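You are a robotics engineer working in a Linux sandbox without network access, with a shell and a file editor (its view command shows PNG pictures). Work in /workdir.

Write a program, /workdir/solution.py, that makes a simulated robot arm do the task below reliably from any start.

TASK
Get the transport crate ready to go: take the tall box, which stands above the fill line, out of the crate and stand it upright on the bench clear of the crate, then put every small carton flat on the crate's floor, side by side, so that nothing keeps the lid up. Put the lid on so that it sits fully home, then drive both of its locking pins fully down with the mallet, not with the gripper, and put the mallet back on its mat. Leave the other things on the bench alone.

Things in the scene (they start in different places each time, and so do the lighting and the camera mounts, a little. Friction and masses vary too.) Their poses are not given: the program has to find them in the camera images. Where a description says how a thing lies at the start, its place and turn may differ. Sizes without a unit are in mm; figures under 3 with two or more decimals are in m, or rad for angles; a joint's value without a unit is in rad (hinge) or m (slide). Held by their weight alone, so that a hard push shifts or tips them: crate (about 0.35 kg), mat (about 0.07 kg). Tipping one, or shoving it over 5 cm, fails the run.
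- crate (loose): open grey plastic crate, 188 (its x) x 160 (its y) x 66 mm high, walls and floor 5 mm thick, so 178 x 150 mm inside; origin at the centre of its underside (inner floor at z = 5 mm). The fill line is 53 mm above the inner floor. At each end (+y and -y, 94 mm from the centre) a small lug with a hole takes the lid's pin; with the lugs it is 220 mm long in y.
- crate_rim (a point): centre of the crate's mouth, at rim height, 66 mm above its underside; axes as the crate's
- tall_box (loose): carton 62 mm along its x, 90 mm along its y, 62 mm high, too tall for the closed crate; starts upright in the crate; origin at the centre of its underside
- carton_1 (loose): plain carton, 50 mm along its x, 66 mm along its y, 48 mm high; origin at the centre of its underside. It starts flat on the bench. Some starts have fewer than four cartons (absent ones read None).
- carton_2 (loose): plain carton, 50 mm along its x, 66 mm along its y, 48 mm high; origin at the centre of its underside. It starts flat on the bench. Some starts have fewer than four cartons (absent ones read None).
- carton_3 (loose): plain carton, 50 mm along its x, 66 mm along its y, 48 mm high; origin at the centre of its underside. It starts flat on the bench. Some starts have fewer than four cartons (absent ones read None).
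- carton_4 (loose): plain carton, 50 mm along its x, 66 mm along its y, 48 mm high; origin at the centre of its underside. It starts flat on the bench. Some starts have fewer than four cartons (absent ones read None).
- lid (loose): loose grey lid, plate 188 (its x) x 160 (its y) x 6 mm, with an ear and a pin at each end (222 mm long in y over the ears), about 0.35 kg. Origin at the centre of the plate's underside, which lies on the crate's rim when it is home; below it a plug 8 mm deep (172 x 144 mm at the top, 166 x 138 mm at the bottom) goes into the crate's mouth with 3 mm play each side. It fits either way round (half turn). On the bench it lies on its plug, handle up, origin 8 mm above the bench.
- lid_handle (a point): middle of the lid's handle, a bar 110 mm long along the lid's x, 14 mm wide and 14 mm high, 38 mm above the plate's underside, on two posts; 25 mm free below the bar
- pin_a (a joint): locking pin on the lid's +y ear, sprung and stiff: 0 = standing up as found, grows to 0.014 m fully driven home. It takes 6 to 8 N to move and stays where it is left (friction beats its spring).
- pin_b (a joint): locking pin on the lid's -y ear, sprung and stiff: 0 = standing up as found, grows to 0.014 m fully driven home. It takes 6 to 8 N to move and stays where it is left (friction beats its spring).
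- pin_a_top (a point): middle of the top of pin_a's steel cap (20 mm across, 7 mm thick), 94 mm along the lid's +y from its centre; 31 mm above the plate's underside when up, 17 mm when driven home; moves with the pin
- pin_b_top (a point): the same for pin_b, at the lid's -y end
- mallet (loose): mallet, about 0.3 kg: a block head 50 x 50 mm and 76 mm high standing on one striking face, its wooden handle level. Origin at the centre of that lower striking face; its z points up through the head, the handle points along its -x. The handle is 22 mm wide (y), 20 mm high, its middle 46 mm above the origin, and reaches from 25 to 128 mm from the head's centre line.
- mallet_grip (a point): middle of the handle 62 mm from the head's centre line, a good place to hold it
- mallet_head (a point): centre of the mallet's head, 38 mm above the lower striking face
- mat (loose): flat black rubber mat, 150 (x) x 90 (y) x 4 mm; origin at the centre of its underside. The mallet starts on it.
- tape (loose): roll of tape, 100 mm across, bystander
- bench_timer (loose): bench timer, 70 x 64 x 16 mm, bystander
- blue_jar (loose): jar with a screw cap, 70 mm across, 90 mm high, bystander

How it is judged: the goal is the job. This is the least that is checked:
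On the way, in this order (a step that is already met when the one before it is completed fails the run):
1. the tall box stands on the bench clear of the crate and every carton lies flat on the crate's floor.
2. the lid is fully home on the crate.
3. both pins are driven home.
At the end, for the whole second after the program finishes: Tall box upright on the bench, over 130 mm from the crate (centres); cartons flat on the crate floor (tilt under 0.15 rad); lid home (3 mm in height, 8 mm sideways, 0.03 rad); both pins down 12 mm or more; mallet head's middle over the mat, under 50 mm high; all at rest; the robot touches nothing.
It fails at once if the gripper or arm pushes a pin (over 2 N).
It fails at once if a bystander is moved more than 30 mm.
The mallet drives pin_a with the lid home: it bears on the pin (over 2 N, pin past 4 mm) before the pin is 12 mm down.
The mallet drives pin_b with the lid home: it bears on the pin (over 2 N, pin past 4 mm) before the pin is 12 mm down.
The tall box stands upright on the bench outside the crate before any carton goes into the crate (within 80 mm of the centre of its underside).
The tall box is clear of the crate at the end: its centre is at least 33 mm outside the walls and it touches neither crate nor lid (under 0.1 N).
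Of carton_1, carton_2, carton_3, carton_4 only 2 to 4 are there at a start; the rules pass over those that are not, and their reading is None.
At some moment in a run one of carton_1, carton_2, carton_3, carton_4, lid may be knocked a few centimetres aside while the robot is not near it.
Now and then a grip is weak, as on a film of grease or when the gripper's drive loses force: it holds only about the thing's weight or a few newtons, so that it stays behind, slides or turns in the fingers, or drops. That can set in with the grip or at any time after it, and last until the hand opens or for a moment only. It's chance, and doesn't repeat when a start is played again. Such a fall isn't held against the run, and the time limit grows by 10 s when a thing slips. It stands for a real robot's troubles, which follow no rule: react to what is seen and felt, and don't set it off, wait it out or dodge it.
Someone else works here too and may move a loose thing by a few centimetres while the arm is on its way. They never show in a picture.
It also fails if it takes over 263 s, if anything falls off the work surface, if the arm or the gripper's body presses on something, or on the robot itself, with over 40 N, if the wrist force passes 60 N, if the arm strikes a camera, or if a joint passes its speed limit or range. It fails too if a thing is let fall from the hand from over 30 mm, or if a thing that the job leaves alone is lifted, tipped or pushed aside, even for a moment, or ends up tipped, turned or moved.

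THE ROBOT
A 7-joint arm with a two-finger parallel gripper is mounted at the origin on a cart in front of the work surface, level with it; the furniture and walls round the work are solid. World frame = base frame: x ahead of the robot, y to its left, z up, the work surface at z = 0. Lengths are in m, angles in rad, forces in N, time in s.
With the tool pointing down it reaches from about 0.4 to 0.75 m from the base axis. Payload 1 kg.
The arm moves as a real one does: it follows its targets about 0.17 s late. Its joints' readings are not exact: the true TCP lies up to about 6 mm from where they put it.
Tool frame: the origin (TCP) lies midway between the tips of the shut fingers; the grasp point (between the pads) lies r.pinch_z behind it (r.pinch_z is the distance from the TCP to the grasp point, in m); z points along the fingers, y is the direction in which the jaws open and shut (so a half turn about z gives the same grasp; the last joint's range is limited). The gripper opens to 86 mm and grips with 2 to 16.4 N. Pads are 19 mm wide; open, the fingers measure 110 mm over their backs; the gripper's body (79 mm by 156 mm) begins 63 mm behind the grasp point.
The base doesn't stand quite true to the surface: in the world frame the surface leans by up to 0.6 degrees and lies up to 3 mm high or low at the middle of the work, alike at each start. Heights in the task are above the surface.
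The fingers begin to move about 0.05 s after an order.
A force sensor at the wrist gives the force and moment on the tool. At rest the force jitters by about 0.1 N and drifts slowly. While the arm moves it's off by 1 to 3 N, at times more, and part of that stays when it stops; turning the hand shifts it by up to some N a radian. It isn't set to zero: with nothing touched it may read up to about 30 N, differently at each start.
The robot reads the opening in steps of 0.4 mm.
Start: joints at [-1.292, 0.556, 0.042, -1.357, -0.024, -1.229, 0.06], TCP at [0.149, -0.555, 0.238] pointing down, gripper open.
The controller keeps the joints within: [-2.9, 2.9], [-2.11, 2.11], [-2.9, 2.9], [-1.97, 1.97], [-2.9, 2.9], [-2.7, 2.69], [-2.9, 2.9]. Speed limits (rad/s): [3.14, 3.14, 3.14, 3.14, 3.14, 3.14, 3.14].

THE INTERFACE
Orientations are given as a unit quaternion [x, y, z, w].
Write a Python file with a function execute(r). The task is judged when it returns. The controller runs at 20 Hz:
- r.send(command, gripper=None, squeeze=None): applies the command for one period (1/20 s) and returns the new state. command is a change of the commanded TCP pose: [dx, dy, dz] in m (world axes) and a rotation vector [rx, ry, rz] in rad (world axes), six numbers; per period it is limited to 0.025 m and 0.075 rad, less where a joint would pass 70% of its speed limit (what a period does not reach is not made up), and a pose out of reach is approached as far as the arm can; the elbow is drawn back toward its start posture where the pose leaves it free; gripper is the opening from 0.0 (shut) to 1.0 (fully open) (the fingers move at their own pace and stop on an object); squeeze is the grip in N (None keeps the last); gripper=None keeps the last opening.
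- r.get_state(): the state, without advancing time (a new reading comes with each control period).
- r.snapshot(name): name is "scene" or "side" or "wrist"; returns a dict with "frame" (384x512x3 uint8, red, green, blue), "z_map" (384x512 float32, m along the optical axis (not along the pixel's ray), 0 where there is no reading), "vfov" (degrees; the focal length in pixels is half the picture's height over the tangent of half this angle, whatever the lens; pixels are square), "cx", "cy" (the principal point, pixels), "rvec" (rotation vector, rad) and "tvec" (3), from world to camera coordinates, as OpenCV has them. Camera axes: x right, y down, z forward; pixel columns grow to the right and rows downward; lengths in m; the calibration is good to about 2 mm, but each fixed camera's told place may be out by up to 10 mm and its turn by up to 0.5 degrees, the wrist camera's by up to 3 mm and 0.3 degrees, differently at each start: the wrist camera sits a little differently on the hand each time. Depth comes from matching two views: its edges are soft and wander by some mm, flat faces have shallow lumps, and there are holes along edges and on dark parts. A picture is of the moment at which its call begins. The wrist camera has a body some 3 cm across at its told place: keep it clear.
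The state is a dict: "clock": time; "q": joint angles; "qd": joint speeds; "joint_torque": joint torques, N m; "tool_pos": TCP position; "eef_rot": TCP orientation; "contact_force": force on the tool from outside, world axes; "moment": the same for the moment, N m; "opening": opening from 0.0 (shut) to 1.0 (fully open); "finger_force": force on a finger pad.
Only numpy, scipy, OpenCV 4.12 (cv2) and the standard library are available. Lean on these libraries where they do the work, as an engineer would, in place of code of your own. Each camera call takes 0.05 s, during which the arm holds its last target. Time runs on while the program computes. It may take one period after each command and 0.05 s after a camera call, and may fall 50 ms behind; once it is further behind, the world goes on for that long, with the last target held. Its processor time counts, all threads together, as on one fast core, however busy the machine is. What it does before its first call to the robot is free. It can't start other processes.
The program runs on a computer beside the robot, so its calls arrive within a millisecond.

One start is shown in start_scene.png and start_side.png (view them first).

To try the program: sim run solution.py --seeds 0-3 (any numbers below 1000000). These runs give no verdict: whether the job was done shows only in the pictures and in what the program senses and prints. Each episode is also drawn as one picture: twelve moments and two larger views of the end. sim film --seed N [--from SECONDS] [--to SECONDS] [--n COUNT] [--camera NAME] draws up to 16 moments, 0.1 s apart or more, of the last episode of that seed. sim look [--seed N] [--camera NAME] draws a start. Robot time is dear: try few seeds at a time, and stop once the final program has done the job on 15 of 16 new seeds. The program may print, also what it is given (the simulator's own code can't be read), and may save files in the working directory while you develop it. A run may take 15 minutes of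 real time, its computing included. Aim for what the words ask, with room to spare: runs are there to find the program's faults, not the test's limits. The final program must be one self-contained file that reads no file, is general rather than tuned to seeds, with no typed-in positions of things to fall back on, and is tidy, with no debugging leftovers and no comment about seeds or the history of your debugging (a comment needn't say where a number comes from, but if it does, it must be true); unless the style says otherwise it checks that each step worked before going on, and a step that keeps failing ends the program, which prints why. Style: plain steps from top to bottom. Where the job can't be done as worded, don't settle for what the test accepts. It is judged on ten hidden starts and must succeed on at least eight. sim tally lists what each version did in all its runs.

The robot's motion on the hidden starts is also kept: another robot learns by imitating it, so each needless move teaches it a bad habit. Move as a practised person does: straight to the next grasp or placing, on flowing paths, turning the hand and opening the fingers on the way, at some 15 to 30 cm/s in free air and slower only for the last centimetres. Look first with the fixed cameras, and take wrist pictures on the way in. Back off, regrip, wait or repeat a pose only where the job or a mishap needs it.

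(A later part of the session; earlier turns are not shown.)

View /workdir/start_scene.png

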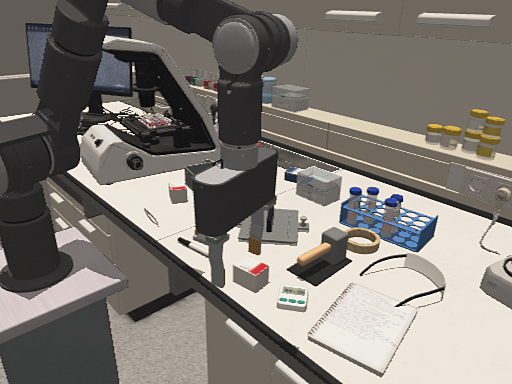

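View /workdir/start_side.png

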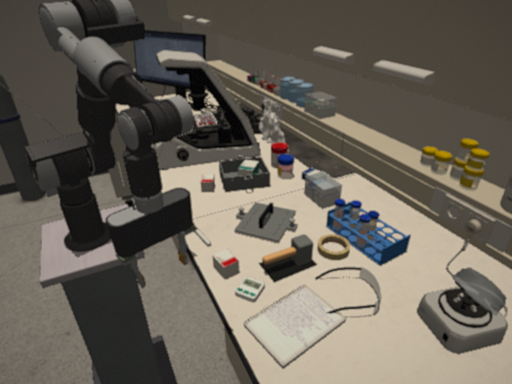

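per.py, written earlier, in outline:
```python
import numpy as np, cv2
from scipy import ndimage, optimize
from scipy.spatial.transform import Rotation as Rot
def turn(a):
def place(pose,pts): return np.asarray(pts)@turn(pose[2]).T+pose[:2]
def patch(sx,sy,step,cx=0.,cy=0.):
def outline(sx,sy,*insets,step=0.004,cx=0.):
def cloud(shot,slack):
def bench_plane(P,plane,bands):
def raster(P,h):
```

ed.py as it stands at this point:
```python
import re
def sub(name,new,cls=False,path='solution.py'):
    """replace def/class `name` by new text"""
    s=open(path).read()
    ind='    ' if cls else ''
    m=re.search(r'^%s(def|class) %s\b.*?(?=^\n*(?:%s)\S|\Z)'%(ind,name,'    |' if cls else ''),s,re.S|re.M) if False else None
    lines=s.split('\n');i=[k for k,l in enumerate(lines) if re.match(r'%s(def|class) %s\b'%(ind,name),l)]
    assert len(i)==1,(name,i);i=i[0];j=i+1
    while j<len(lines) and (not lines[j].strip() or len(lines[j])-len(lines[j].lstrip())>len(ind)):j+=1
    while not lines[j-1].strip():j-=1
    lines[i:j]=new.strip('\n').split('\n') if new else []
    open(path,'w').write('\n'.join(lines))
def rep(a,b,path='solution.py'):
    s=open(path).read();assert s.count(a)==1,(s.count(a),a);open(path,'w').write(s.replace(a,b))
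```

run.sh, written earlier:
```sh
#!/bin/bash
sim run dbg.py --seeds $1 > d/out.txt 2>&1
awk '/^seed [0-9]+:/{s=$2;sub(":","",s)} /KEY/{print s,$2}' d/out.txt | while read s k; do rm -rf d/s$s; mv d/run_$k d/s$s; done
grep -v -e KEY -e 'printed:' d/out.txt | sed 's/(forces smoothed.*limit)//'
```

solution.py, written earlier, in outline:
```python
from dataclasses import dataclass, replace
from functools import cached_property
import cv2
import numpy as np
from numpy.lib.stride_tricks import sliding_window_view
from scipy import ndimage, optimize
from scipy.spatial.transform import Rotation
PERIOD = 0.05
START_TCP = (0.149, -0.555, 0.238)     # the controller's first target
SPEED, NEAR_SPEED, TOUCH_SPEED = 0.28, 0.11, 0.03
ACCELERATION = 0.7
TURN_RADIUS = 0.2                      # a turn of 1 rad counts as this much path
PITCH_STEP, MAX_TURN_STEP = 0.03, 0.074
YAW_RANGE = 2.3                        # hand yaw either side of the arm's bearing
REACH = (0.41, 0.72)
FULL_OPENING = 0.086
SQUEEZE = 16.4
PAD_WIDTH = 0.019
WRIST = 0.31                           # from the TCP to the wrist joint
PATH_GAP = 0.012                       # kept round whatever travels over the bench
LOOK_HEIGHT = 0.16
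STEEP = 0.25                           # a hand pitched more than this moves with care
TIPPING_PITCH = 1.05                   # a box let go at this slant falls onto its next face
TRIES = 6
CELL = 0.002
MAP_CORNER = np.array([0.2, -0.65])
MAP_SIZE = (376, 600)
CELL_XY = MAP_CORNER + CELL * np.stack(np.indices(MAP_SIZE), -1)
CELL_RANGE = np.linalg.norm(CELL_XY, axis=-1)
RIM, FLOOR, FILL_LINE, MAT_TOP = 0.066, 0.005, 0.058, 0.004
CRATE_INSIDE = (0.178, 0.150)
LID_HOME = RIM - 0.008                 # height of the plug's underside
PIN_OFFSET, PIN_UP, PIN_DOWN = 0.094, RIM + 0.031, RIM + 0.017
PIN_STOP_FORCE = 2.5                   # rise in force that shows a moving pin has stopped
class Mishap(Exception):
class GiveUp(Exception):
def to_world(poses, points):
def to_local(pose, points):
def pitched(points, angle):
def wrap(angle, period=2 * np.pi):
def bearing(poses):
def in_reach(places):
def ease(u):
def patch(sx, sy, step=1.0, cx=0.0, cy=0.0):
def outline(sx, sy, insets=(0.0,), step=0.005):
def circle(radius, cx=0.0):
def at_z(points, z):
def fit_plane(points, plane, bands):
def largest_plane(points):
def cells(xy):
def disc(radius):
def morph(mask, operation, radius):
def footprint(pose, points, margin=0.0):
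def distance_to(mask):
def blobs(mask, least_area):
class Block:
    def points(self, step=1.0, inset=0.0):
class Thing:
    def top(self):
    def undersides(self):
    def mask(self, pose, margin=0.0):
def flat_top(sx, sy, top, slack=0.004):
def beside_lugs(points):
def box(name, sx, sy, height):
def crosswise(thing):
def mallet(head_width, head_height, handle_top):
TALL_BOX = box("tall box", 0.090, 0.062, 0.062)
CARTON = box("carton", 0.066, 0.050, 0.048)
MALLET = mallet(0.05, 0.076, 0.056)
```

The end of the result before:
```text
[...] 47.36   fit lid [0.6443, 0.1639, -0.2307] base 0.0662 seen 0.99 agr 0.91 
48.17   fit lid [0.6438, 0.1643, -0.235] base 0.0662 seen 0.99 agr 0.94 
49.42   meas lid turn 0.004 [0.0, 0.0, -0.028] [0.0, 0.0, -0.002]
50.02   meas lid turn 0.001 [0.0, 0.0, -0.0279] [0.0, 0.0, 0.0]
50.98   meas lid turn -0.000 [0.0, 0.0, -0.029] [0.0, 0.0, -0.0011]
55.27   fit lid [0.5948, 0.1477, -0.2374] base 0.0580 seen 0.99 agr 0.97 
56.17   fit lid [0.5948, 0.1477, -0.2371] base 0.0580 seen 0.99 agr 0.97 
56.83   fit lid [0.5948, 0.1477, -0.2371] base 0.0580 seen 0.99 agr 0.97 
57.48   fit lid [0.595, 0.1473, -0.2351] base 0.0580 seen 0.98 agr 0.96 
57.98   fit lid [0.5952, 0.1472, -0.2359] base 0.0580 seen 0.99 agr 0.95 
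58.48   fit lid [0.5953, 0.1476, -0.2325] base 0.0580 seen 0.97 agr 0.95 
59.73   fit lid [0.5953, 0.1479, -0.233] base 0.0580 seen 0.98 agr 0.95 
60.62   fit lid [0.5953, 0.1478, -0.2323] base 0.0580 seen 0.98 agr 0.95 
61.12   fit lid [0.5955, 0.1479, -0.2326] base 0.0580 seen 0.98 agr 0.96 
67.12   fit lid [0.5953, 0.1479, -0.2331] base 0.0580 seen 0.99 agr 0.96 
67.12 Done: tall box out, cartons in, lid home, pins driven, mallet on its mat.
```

```bash
cd /workdir && rm -f lidoff.json && cat rp.py lg.py && python3 - <<'E'
import pickle
d=pickle.load(open('d/start_00.pkl','rb'));print(type(d), d.keys() if isinstance(d,dict) else [type(x) for x in d])
E
```

```text
import sys,lg,numpy as np,cv2
import solution as S,hooks
from per import show
class Stop(Exception):pass
class R:
    def __init__(s,log,times):s.log=log;s.i=0;s.times=list(times);s.ims=[];s.t=0
    def nxt(s,k):
        while s.i<len(s.log) and s.log[s.i][0]!=k:s.i+=1;s.div=True
        if s.i>=len(s.log):raise Stop
        s.i+=1;return s.log[s.i-1][2]
    def get_state(s):return s.nxt('get')
    def snapshot(s,n):return s.nxt('snap')
    def send(s,*a):
        st=s.nxt('send');s.t=st['clock']
        if s.t>s.times[0]:
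            b=SC[0].bench;im=show(b.height,-0.01,0.12)
            i,j=S.cells(SC[0].arm.pose);cv2.circle(im,(int(j),int(i)),3,(255,255,255),-1)
            im=cv2.resize(im[25:300,75:510][::-1,::-1],None,fx=2,fy=2,interpolation=0);cv2.putText(im,'%.2f'%s.times[0],(5,20),0,0.7,(255,255,255),2);s.ims.append(im);s.times.pop(0)
            if not s.times:raise Stop
        return st
SC=[];i0=S.Scene.__init__
def ini(s,r):SC.append(s);i0(s,r)
S.Scene.__init__=ini
def run(seed,times):
    r=R(lg.load(seed),times)
    try:S.execute(r)
    except Stop:pass
    ims=r.ims+[r.ims[0]*0]*(len(r.ims)%2)
    cv2.imwrite('a.png',np.vstack([np.hstack(ims[i:i+2]) for i in range(0,len(ims),2)]));print('diverged',hasattr(r,'div'))
    return SC[0]
if __name__=='__main__':run(sys.argv[1],map(float,sys.argv[2:]))
import pickle,glob
def load(s):return sum((pickle.load(open(f,'rb')) for f in sorted(glob.glob('/workdir/d/s%s/*.pkl'%s))),[])
<class 'dict'> dict_keys(['scene', 'side', 'wrist', 'state'])
```

```bash
cd /workdir && python3 - <<'E'
import pickle,numpy as np,cv2
import solution as S
from per import show
class R:
    def __init__(s,d):s.d=d
    def get_state(s):return s.d['state']
    def snapshot(s,n):return s.d[n]
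ims=[]
for k in range(16):
    d=pickle.load(open('d/start_%02d.pkl'%k,'rb'));sc=S.Scene(R(d));b=sc.bench
    for _ in range(1):
        sc.crate.pose=sc.crate.fit(b.rough)[0];sc.tall_box.pose=sc.crate.pose
    sc.guess_lid();sc.guess_mallet()
    out={}
    for rr in (0.72,0.75,0.78):
        S.REACH=(0.41,rr);out[rr]=np.round([np.linalg.norm(p) for p in S.loose_cartons(sc)],2).tolist()
    S.REACH=(0.41,0.72)
    print(k,out)
E
```

```text
0 {0.72: [0.51, 0.46, 0.44, 0.54], 0.75: [0.51, 0.46, 0.44, 0.54], 0.78: [0.51, 0.46, 0.44, 0.54]}
1 {0.72: [0.51, 0.48, 0.65], 0.75: [0.51, 0.48, 0.65], 0.78: [0.51, 0.48, 0.65]}
2 {0.72: [0.45, 0.5, 0.49], 0.75: [0.45, 0.5, 0.49], 0.78: [0.45, 0.5, 0.49]}
3 {0.72: [0.5, 0.71, 0.48, 0.63, 0.7], 0.75: [0.72, 0.5, 0.48, 0.63], 0.78: [0.73, 0.5, 0.48, 0.63]}
4 {0.72: [0.44, 0.46], 0.75: [0.44, 0.46], 0.78: [0.44, 0.46]}
5 {0.72: [0.48, 0.47, 0.51, 0.45, 0.55], 0.75: [0.48, 0.47, 0.51, 0.45, 0.55], 0.78: [0.48, 0.47, 0.51, 0.45, 0.55]}
6 {0.72: [0.45, 0.52, 0.43], 0.75: [0.45, 0.52, 0.43], 0.78: [0.45, 0.52, 0.43]}
7 {0.72: [0.52, 0.45, 0.46, 0.59], 0.75: [0.52, 0.45, 0.46, 0.59], 0.78: [0.52, 0.45, 0.46, 0.59]}
8 {0.72: [0.45, 0.43, 0.51, 0.52], 0.75: [0.45, 0.43, 0.51, 0.52], 0.78: [0.45, 0.43, 0.51, 0.52]}
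9 {0.72: [0.7, 0.45, 0.49], 0.75: [0.7, 0.45, 0.49], 0.78: [0.7, 0.45, 0.49]}
10 {0.72: [0.48, 0.47, 0.52, 0.48], 0.75: [0.48, 0.47, 0.52, 0.48, 0.75], 0.78: [0.48, 0.47, 0.52, 0.48, 0.75]}
11 {0.72: [0.42, 0.48, 0.65, 0.72], 0.75: [0.42, 0.48, 0.65, 0.72, 0.72], 0.78: [0.42, 0.48, 0.65, 0.72, 0.72]}
12 {0.72: [0.44, 0.53, 0.44, 0.72], 0.75: [0.44, 0.53, 0.44, 0.72], 0.78: [0.44, 0.53, 0.44, 0.72]}
13 {0.72: [0.55, 0.49], 0.75: [0.55, 0.49], 0.78: [0.55, 0.49]}
14 {0.72: [0.44, 0.54, 0.47, 0.5], 0.75: [0.44, 0.54, 0.47, 0.5], 0.78: [0.44, 0.54, 0.47, 0.5, 0.77]}
15 {0.72: [0.56, 0.49], 0.75: [0.56, 0.49], 0.78: [0.56, 0.49]}
```

```bash
cd /workdir && ls d | grep '^s[0-9]' | tr '\n' ' '; python3 - <<'E'
import numpy as np,cv2,lg,glob
import solution as S
from per import show
class R:
    def __init__(s,log):s.st=log[0][2];s.sn={}
    def get_state(s):return s.st
    def snapshot(s,n):return s.sn[n]
ims=[]
for k in (0,1,2,5,6,7,8,9,10,11,12):
    log=lg.load(k);r=R(log)
    for a,x,v in log:
        if a=='snap' and x not in r.sn:r.sn[x]=v
    sc=S.Scene(r);b=sc.bench;found=set();n=0
    for a,x,v in log:
        if a!='snap':r.st=v
        elif x=='wrist' and r.st['clock']>0.5 and r.st['opening']>0.3 and r.st['finger_force']<1:
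            r.sn[x]=v;b.look(wide=r.st['tool_pos'][2]>0.08)
            for p in S.carton_lumps(b,b.is_fine&(S.CELL_RANGE>0.7)&(b.tall_distance>0.03)):found.add(tuple(np.round(p,2).tolist()))
    print(k,found)
E
```

```text
s10 s11 s12 s3 s4 s5 s6 s7 s8 s9 
Traceback (most recent call last):
  File "<stdin>", line 10, in <module>
  File "<stdin>", line 5, in __init__
IndexError: list index out of range
```

```bash
cd /workdir && python3 - <<'E'
import numpy as np,cv2,lg,glob
import solution as S
from per import show
class R:
    def __init__(s,log):s.st=log[0][2];s.sn={}
    def get_state(s):return s.st
    def snapshot(s,n):return s.sn[n]
ims=[]
for k in (3,4,5,6,7,8,9,10,11,12):
    log=lg.load(k);r=R(log)
    for a,x,v in log:
        if a=='snap' and x not in r.sn:r.sn[x]=v
    sc=S.Scene(r);b=sc.bench;found=set();n=0
    for a,x,v in log:
        if a!='snap':r.st=v
        elif x=='wrist' and r.st['clock']>0.5 and r.st['opening']>0.3 and r.st['finger_force']<1:
            r.sn[x]=v;b.look(wide=r.st['tool_pos'][2]>0.08)
            for p in S.carton_lumps(b,b.is_fine&(S.CELL_RANGE>0.7)&(b.tall_distance>0.03)):found.add(tuple(np.round(p,2).tolist()))
    print(k,found)
    ims.append(show(b.height,-0.01,0.12)[25:375,25:560][::-1,::-1])
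cv2.imwrite('a.png',np.vstack([np.hstack(ims[i:i+3]) for i in (0,3,6)]))
E
```

View /workdir/a.png

```text
3 {(0.65, -0.31), (0.65, -0.3)}
4 set()
5 set()
6 set()
7 set()
8 set()
9 set()
10 set()
11 set()
12 {(0.88, -0.04), (0.72, -0.05), (0.71, -0.06)}
```

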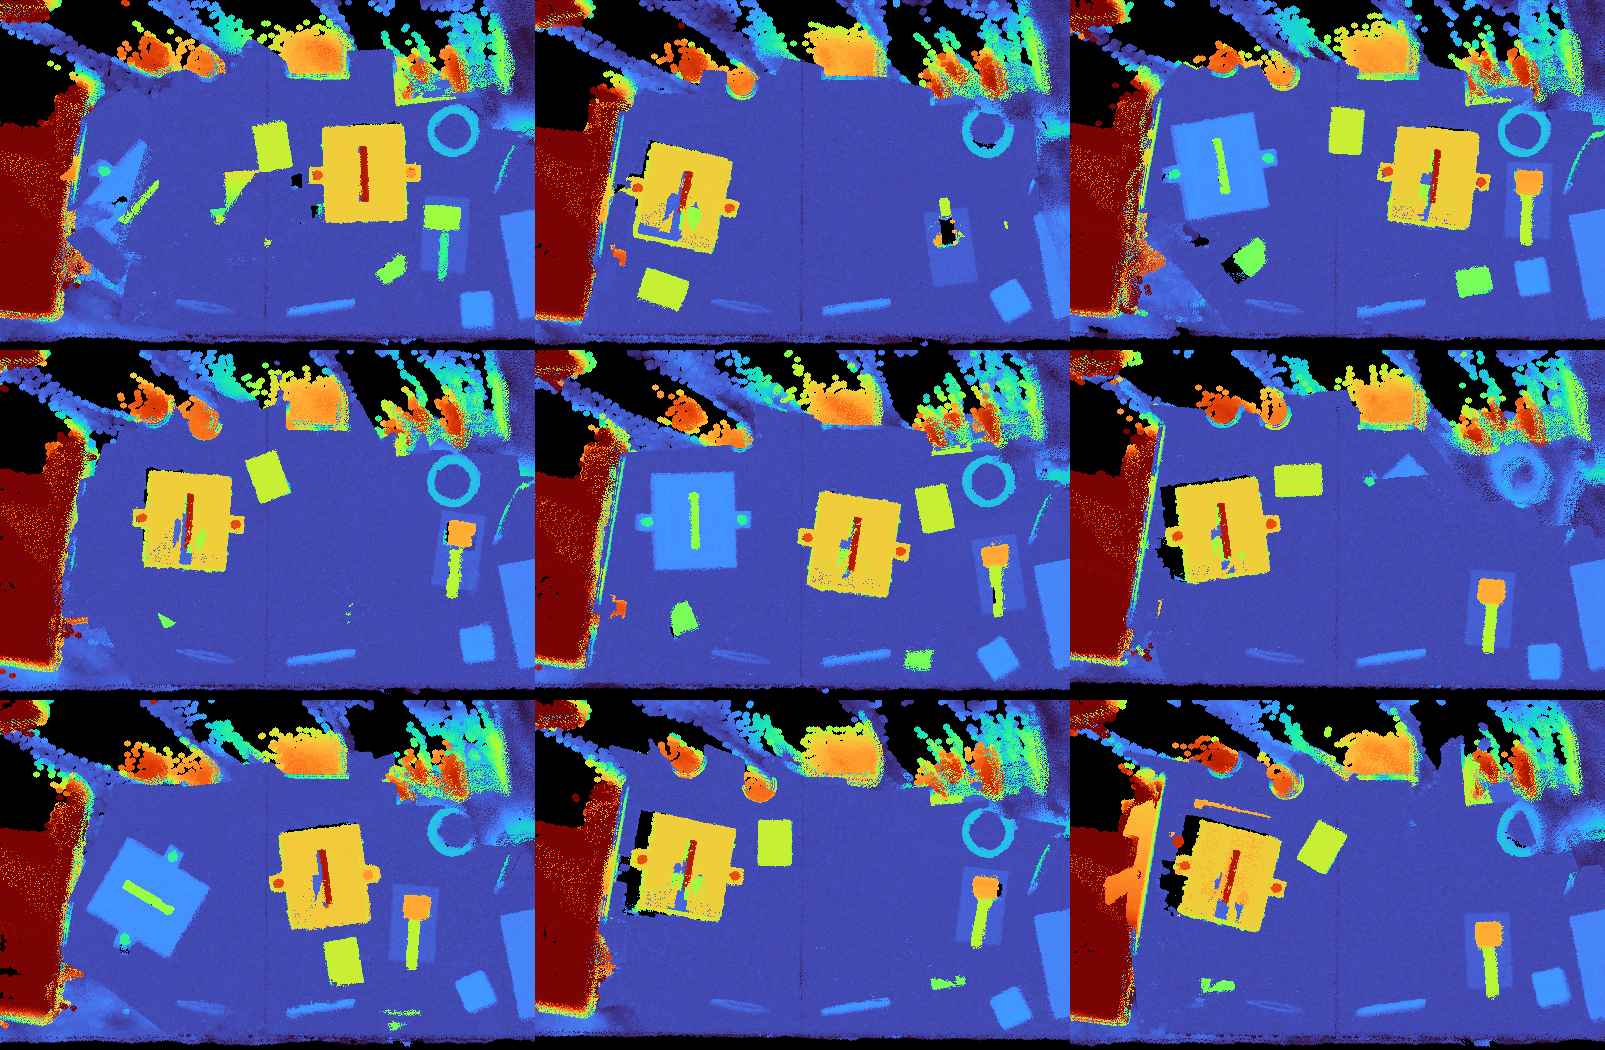

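```bash
cd /workdir && python3 - <<'E'
import ast,re
s=open('solution.py').read()
for i,l in enumerate(s.split('\n'),1):
    if len(l)>100 or l!=l.rstrip():print(i,len(l),l)
t=ast.parse(s)
names=set()
for n in ast.walk(t):
    if isinstance(n,(ast.FunctionDef,ast.ClassDef)):names.add(n.name)
    if isinstance(n,ast.Name) and isinstance(n.ctx,ast.Store):names.add(n.id)
    if isinstance(n,ast.Attribute) and isinstance(n.ctx,ast.Store):names.add(n.attr)
    if isinstance(n,ast.alias):names.add(n.asname or n.name)
print([n for n in names if len(re.findall(r'\b%s\b'%n,s))<2])
for f in ast.walk(t):
    if isinstance(f,ast.FunctionDef):
        st={n.id for n in ast.walk(f) if isinstance(n,ast.Name) and isinstance(n.ctx,ast.Store)}|{a.arg for a in f.args.args}
        ld={n.id for n in ast.walk(f) if isinstance(n,ast.Name) and isinstance(n.ctx,ast.Load)}
        if st-ld-{'_'}:print(f.name,st-ld)
E
```

```text
1407 101     if arm.follow([goal - [0, 0, 0.002, 0]], TOUCH_SPEED, TOUCH_SPEED, force_limit=15.0) is not None:
1413 101                 bench.set_height(footprint(np.r_[pin_place(scene, end), 0], circle(0.012)), PIN_DOWN)
['execute']
aim {'found'}
```

```bash
cd /workdir && python3 - <<'E'
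from ed import rep
rep('''    if arm.follow([goal - [0, 0, 0.002, 0]], TOUCH_SPEED, TOUCH_SPEED, force_limit=15.0) is not None:
''','''    nearly_home = goal - [0, 0, 0.002, 0]
    if arm.follow([nearly_home], TOUCH_SPEED, TOUCH_SPEED, force_limit=15.0) is not None:
''')
rep('''                bench.set_height(footprint(np.r_[pin_place(scene, end), 0], circle(0.012)), PIN_DOWN)
''','''                cap = footprint(np.r_[pin_place(scene, end), 0.0], circle(0.012))
                bench.set_height(cap, PIN_DOWN)
''')
E
sim run solution.py --seeds 100-103
```

```text
seed 100: ran (9.6 s)
  peaks (forces smoothed over 0.04 s; joint_speed as a share of its limit): {'wrist_N': 3.0, 'joint_speed': 0.39}; upsets: ['lid knocked at 7.6 s']
  printed:
    Stopped: there is no room in the crate for another carton.
seed 101: ran (41.4 s, 0.05 s of it while the program computed)
  peaks (forces smoothed over 0.04 s; joint_speed as a share of its limit): {'wrist_N': 12.0, 'joint_speed': 0.42}; upsets: ['carton_2 knocked at 28.5 s']
  printed:
    Done: tall box out, cartons in, lid home, pins driven, mallet on its mat.
seed 102: ran (56.3 s, 0.15 s of it while the program computed)
  peaks (forces smoothed over 0.04 s; joint_speed as a share of its limit): {'wrist_N': 12.79, 'joint_speed': 0.36}; upsets: ['carton_1 was moved 26 mm at 1.8 s', 'carton_4 knocked at 15.7 s']
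  printed:
    40.1 s: the mallet slipped out of the fingers
    Done: tall box out, cartons in, lid home, pins driven, mallet on its mat.
seed 103: ran (54.65 s)
  peaks (forces smoothed over 0.04 s; joint_speed as a share of its limit): {'wrist_N': 11.38, 'joint_speed': 0.41}; upsets: ['carton_1 was moved 18 mm at 1.2 s', 'carton_4 knocked at 26.8 s']
  printed:
    Done: tall box out, cartons in, lid home, pins driven, mallet on its mat.
seed 100 drawn, picture: /workdir/pics/film_50_100.png
seed 101 drawn, picture: /workdir/pics/film_50_101.png
seed 102 drawn, picture: /workdir/pics/film_50_102.png
seed 103 drawn, picture: /workdir/pics/film_50_103.png
4 run
```

```bash
cd /workdir && ./run.sh 100; cat d/s100/log.txt; python3 rp.py 100 3.5 5 7 8
```

View /workdir/pics/film_50_100.png

View /workdir/a.png

```text
seed 100: ran (9.6 s)
  peaks : {'wrist_N': 2.61, 'joint_speed': 0.39}; upsets: ['lid knocked at 7.6 s']
    8.25 Stopped: there is no room in the crate for another carton.
seed 100 drawn, picture: /workdir/pics/film_51_100.png
1 run
0.00   fit crate [0.502, 0.158, -1.5708] base 0.0000 seen 0.00 agr 0.50 
0.00   fit tall box [0.53, 0.186, -1.5708] base 0.0050 seen 0.00 agr 0.50 
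0.00   pose [0.582, 0.238, 0.037, -0.6118] 
0.00   arc top 0.238
0.90   fit crate [0.502, 0.158, -1.5708] base 0.0000 seen 0.00 agr 0.50 
0.90   fit tall box [0.53, 0.186, -1.5708] base 0.0050 seen 0.00 agr 0.50 
0.90   pose [0.582, 0.238, 0.0327, -0.6118] 
1.55   fit crate [0.5179, 0.1608, 0.9861] base 0.0000 seen 0.05 agr 0.61 
1.55   fit tall box [0.53, 0.186, -1.5708] base 0.0050 seen 0.00 agr 0.50 
1.55   pose [0.582, 0.238, 0.0347, -0.6118] 
2.20   fit crate [0.5465, 0.1641, 1.361] base 0.0000 seen 0.15 agr 0.73 
2.20   fit tall box [0.5779, 0.1953, 1.3285] base 0.0050 seen 0.01 agr 0.94 
2.20   pose [0.582, 0.238, 0.0365, -0.6118] 
2.85   fit crate [0.5047, 0.1588, -0.2426] base 0.0000 seen 0.64 agr 0.64 
2.85   fit tall box [0.5667, 0.1496, 1.3147] base 0.0050 seen 0.70 agr 0.95 
2.85   fingers [0.084, 0.0, 0.011]
2.85   pose [0.5667, 0.1496, 0.0373, -1.8269] 
3.60   fit crate [0.5584, 0.1683, -0.2396] base 0.0000 seen 0.40 agr 0.87 
3.60   fit tall box [0.5673, 0.147, 1.362] base 0.0050 seen 0.94 agr 0.96 
3.60   fingers [0.084, 0.0, 0.011]
3.60   pose [0.5673, 0.147, 0.0375, -1.7795] 
3.90   fit crate [0.5575, 0.1665, -0.2392] base 0.0000 seen 0.44 agr 0.89 
3.90   fit tall box [0.5671, 0.1472, 1.3504] base 0.0050 seen 0.97 agr 0.95 
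3.90   fingers [0.084, 0.0, 0.011]
3.90   pose [0.5671, 0.1472, 0.0375, -1.7912] 
4.40   fit crate [0.5695, 0.1578, 1.3307] base 0.0000 seen 0.73 agr 0.74 
4.40   fit tall box [0.5672, 0.1478, 1.3558] base 0.0050 seen 0.98 agr 0.96 
4.40   fingers [0.084, 0.0, 0.011]
4.40   pose [0.5672, 0.1478, 0.0376, -1.7858] 
5.40   gap 0.0624 ff 16.4 [0.0002, 0.0006, 0.0014]
5.70   meas tall box turn -0.013 [0.0, 0.0, -0.0346] [0.0, 0.0, -0.0026]
5.70   spot [0.704, 0.046, 0.0355, -1.7858]
5.70   arc top 0.138
6.60   meas tall box turn -0.012 [0.0, 0.0, -0.0346] [0.0, 0.0, -0.0]
6.60   spot [0.696, 0.03, 0.0351, -1.7858]
7.15   meas tall box turn -0.012 [0.0, 0.0, -0.0347] [0.0, 0.0, -0.0001]
7.15   spot [0.696, 0.03, 0.035, -1.7858]
8.25   gap 0.0758 ff 0.0 [0.0003, -0.0006, 0.0013]
8.25   meas tall box turn -0.003 [0.0, 0.0, -0.0348] [0.0, 0.0, -0.0002]
8.25   setdown True [0.0003, -0.0006, 0.0003]
8.25   loose [[0.4264, -0.012], [0.3816, -0.3062]]
8.25   slot None
8.25 Stopped: there is no room in the crate for another carton.
diverged False
```

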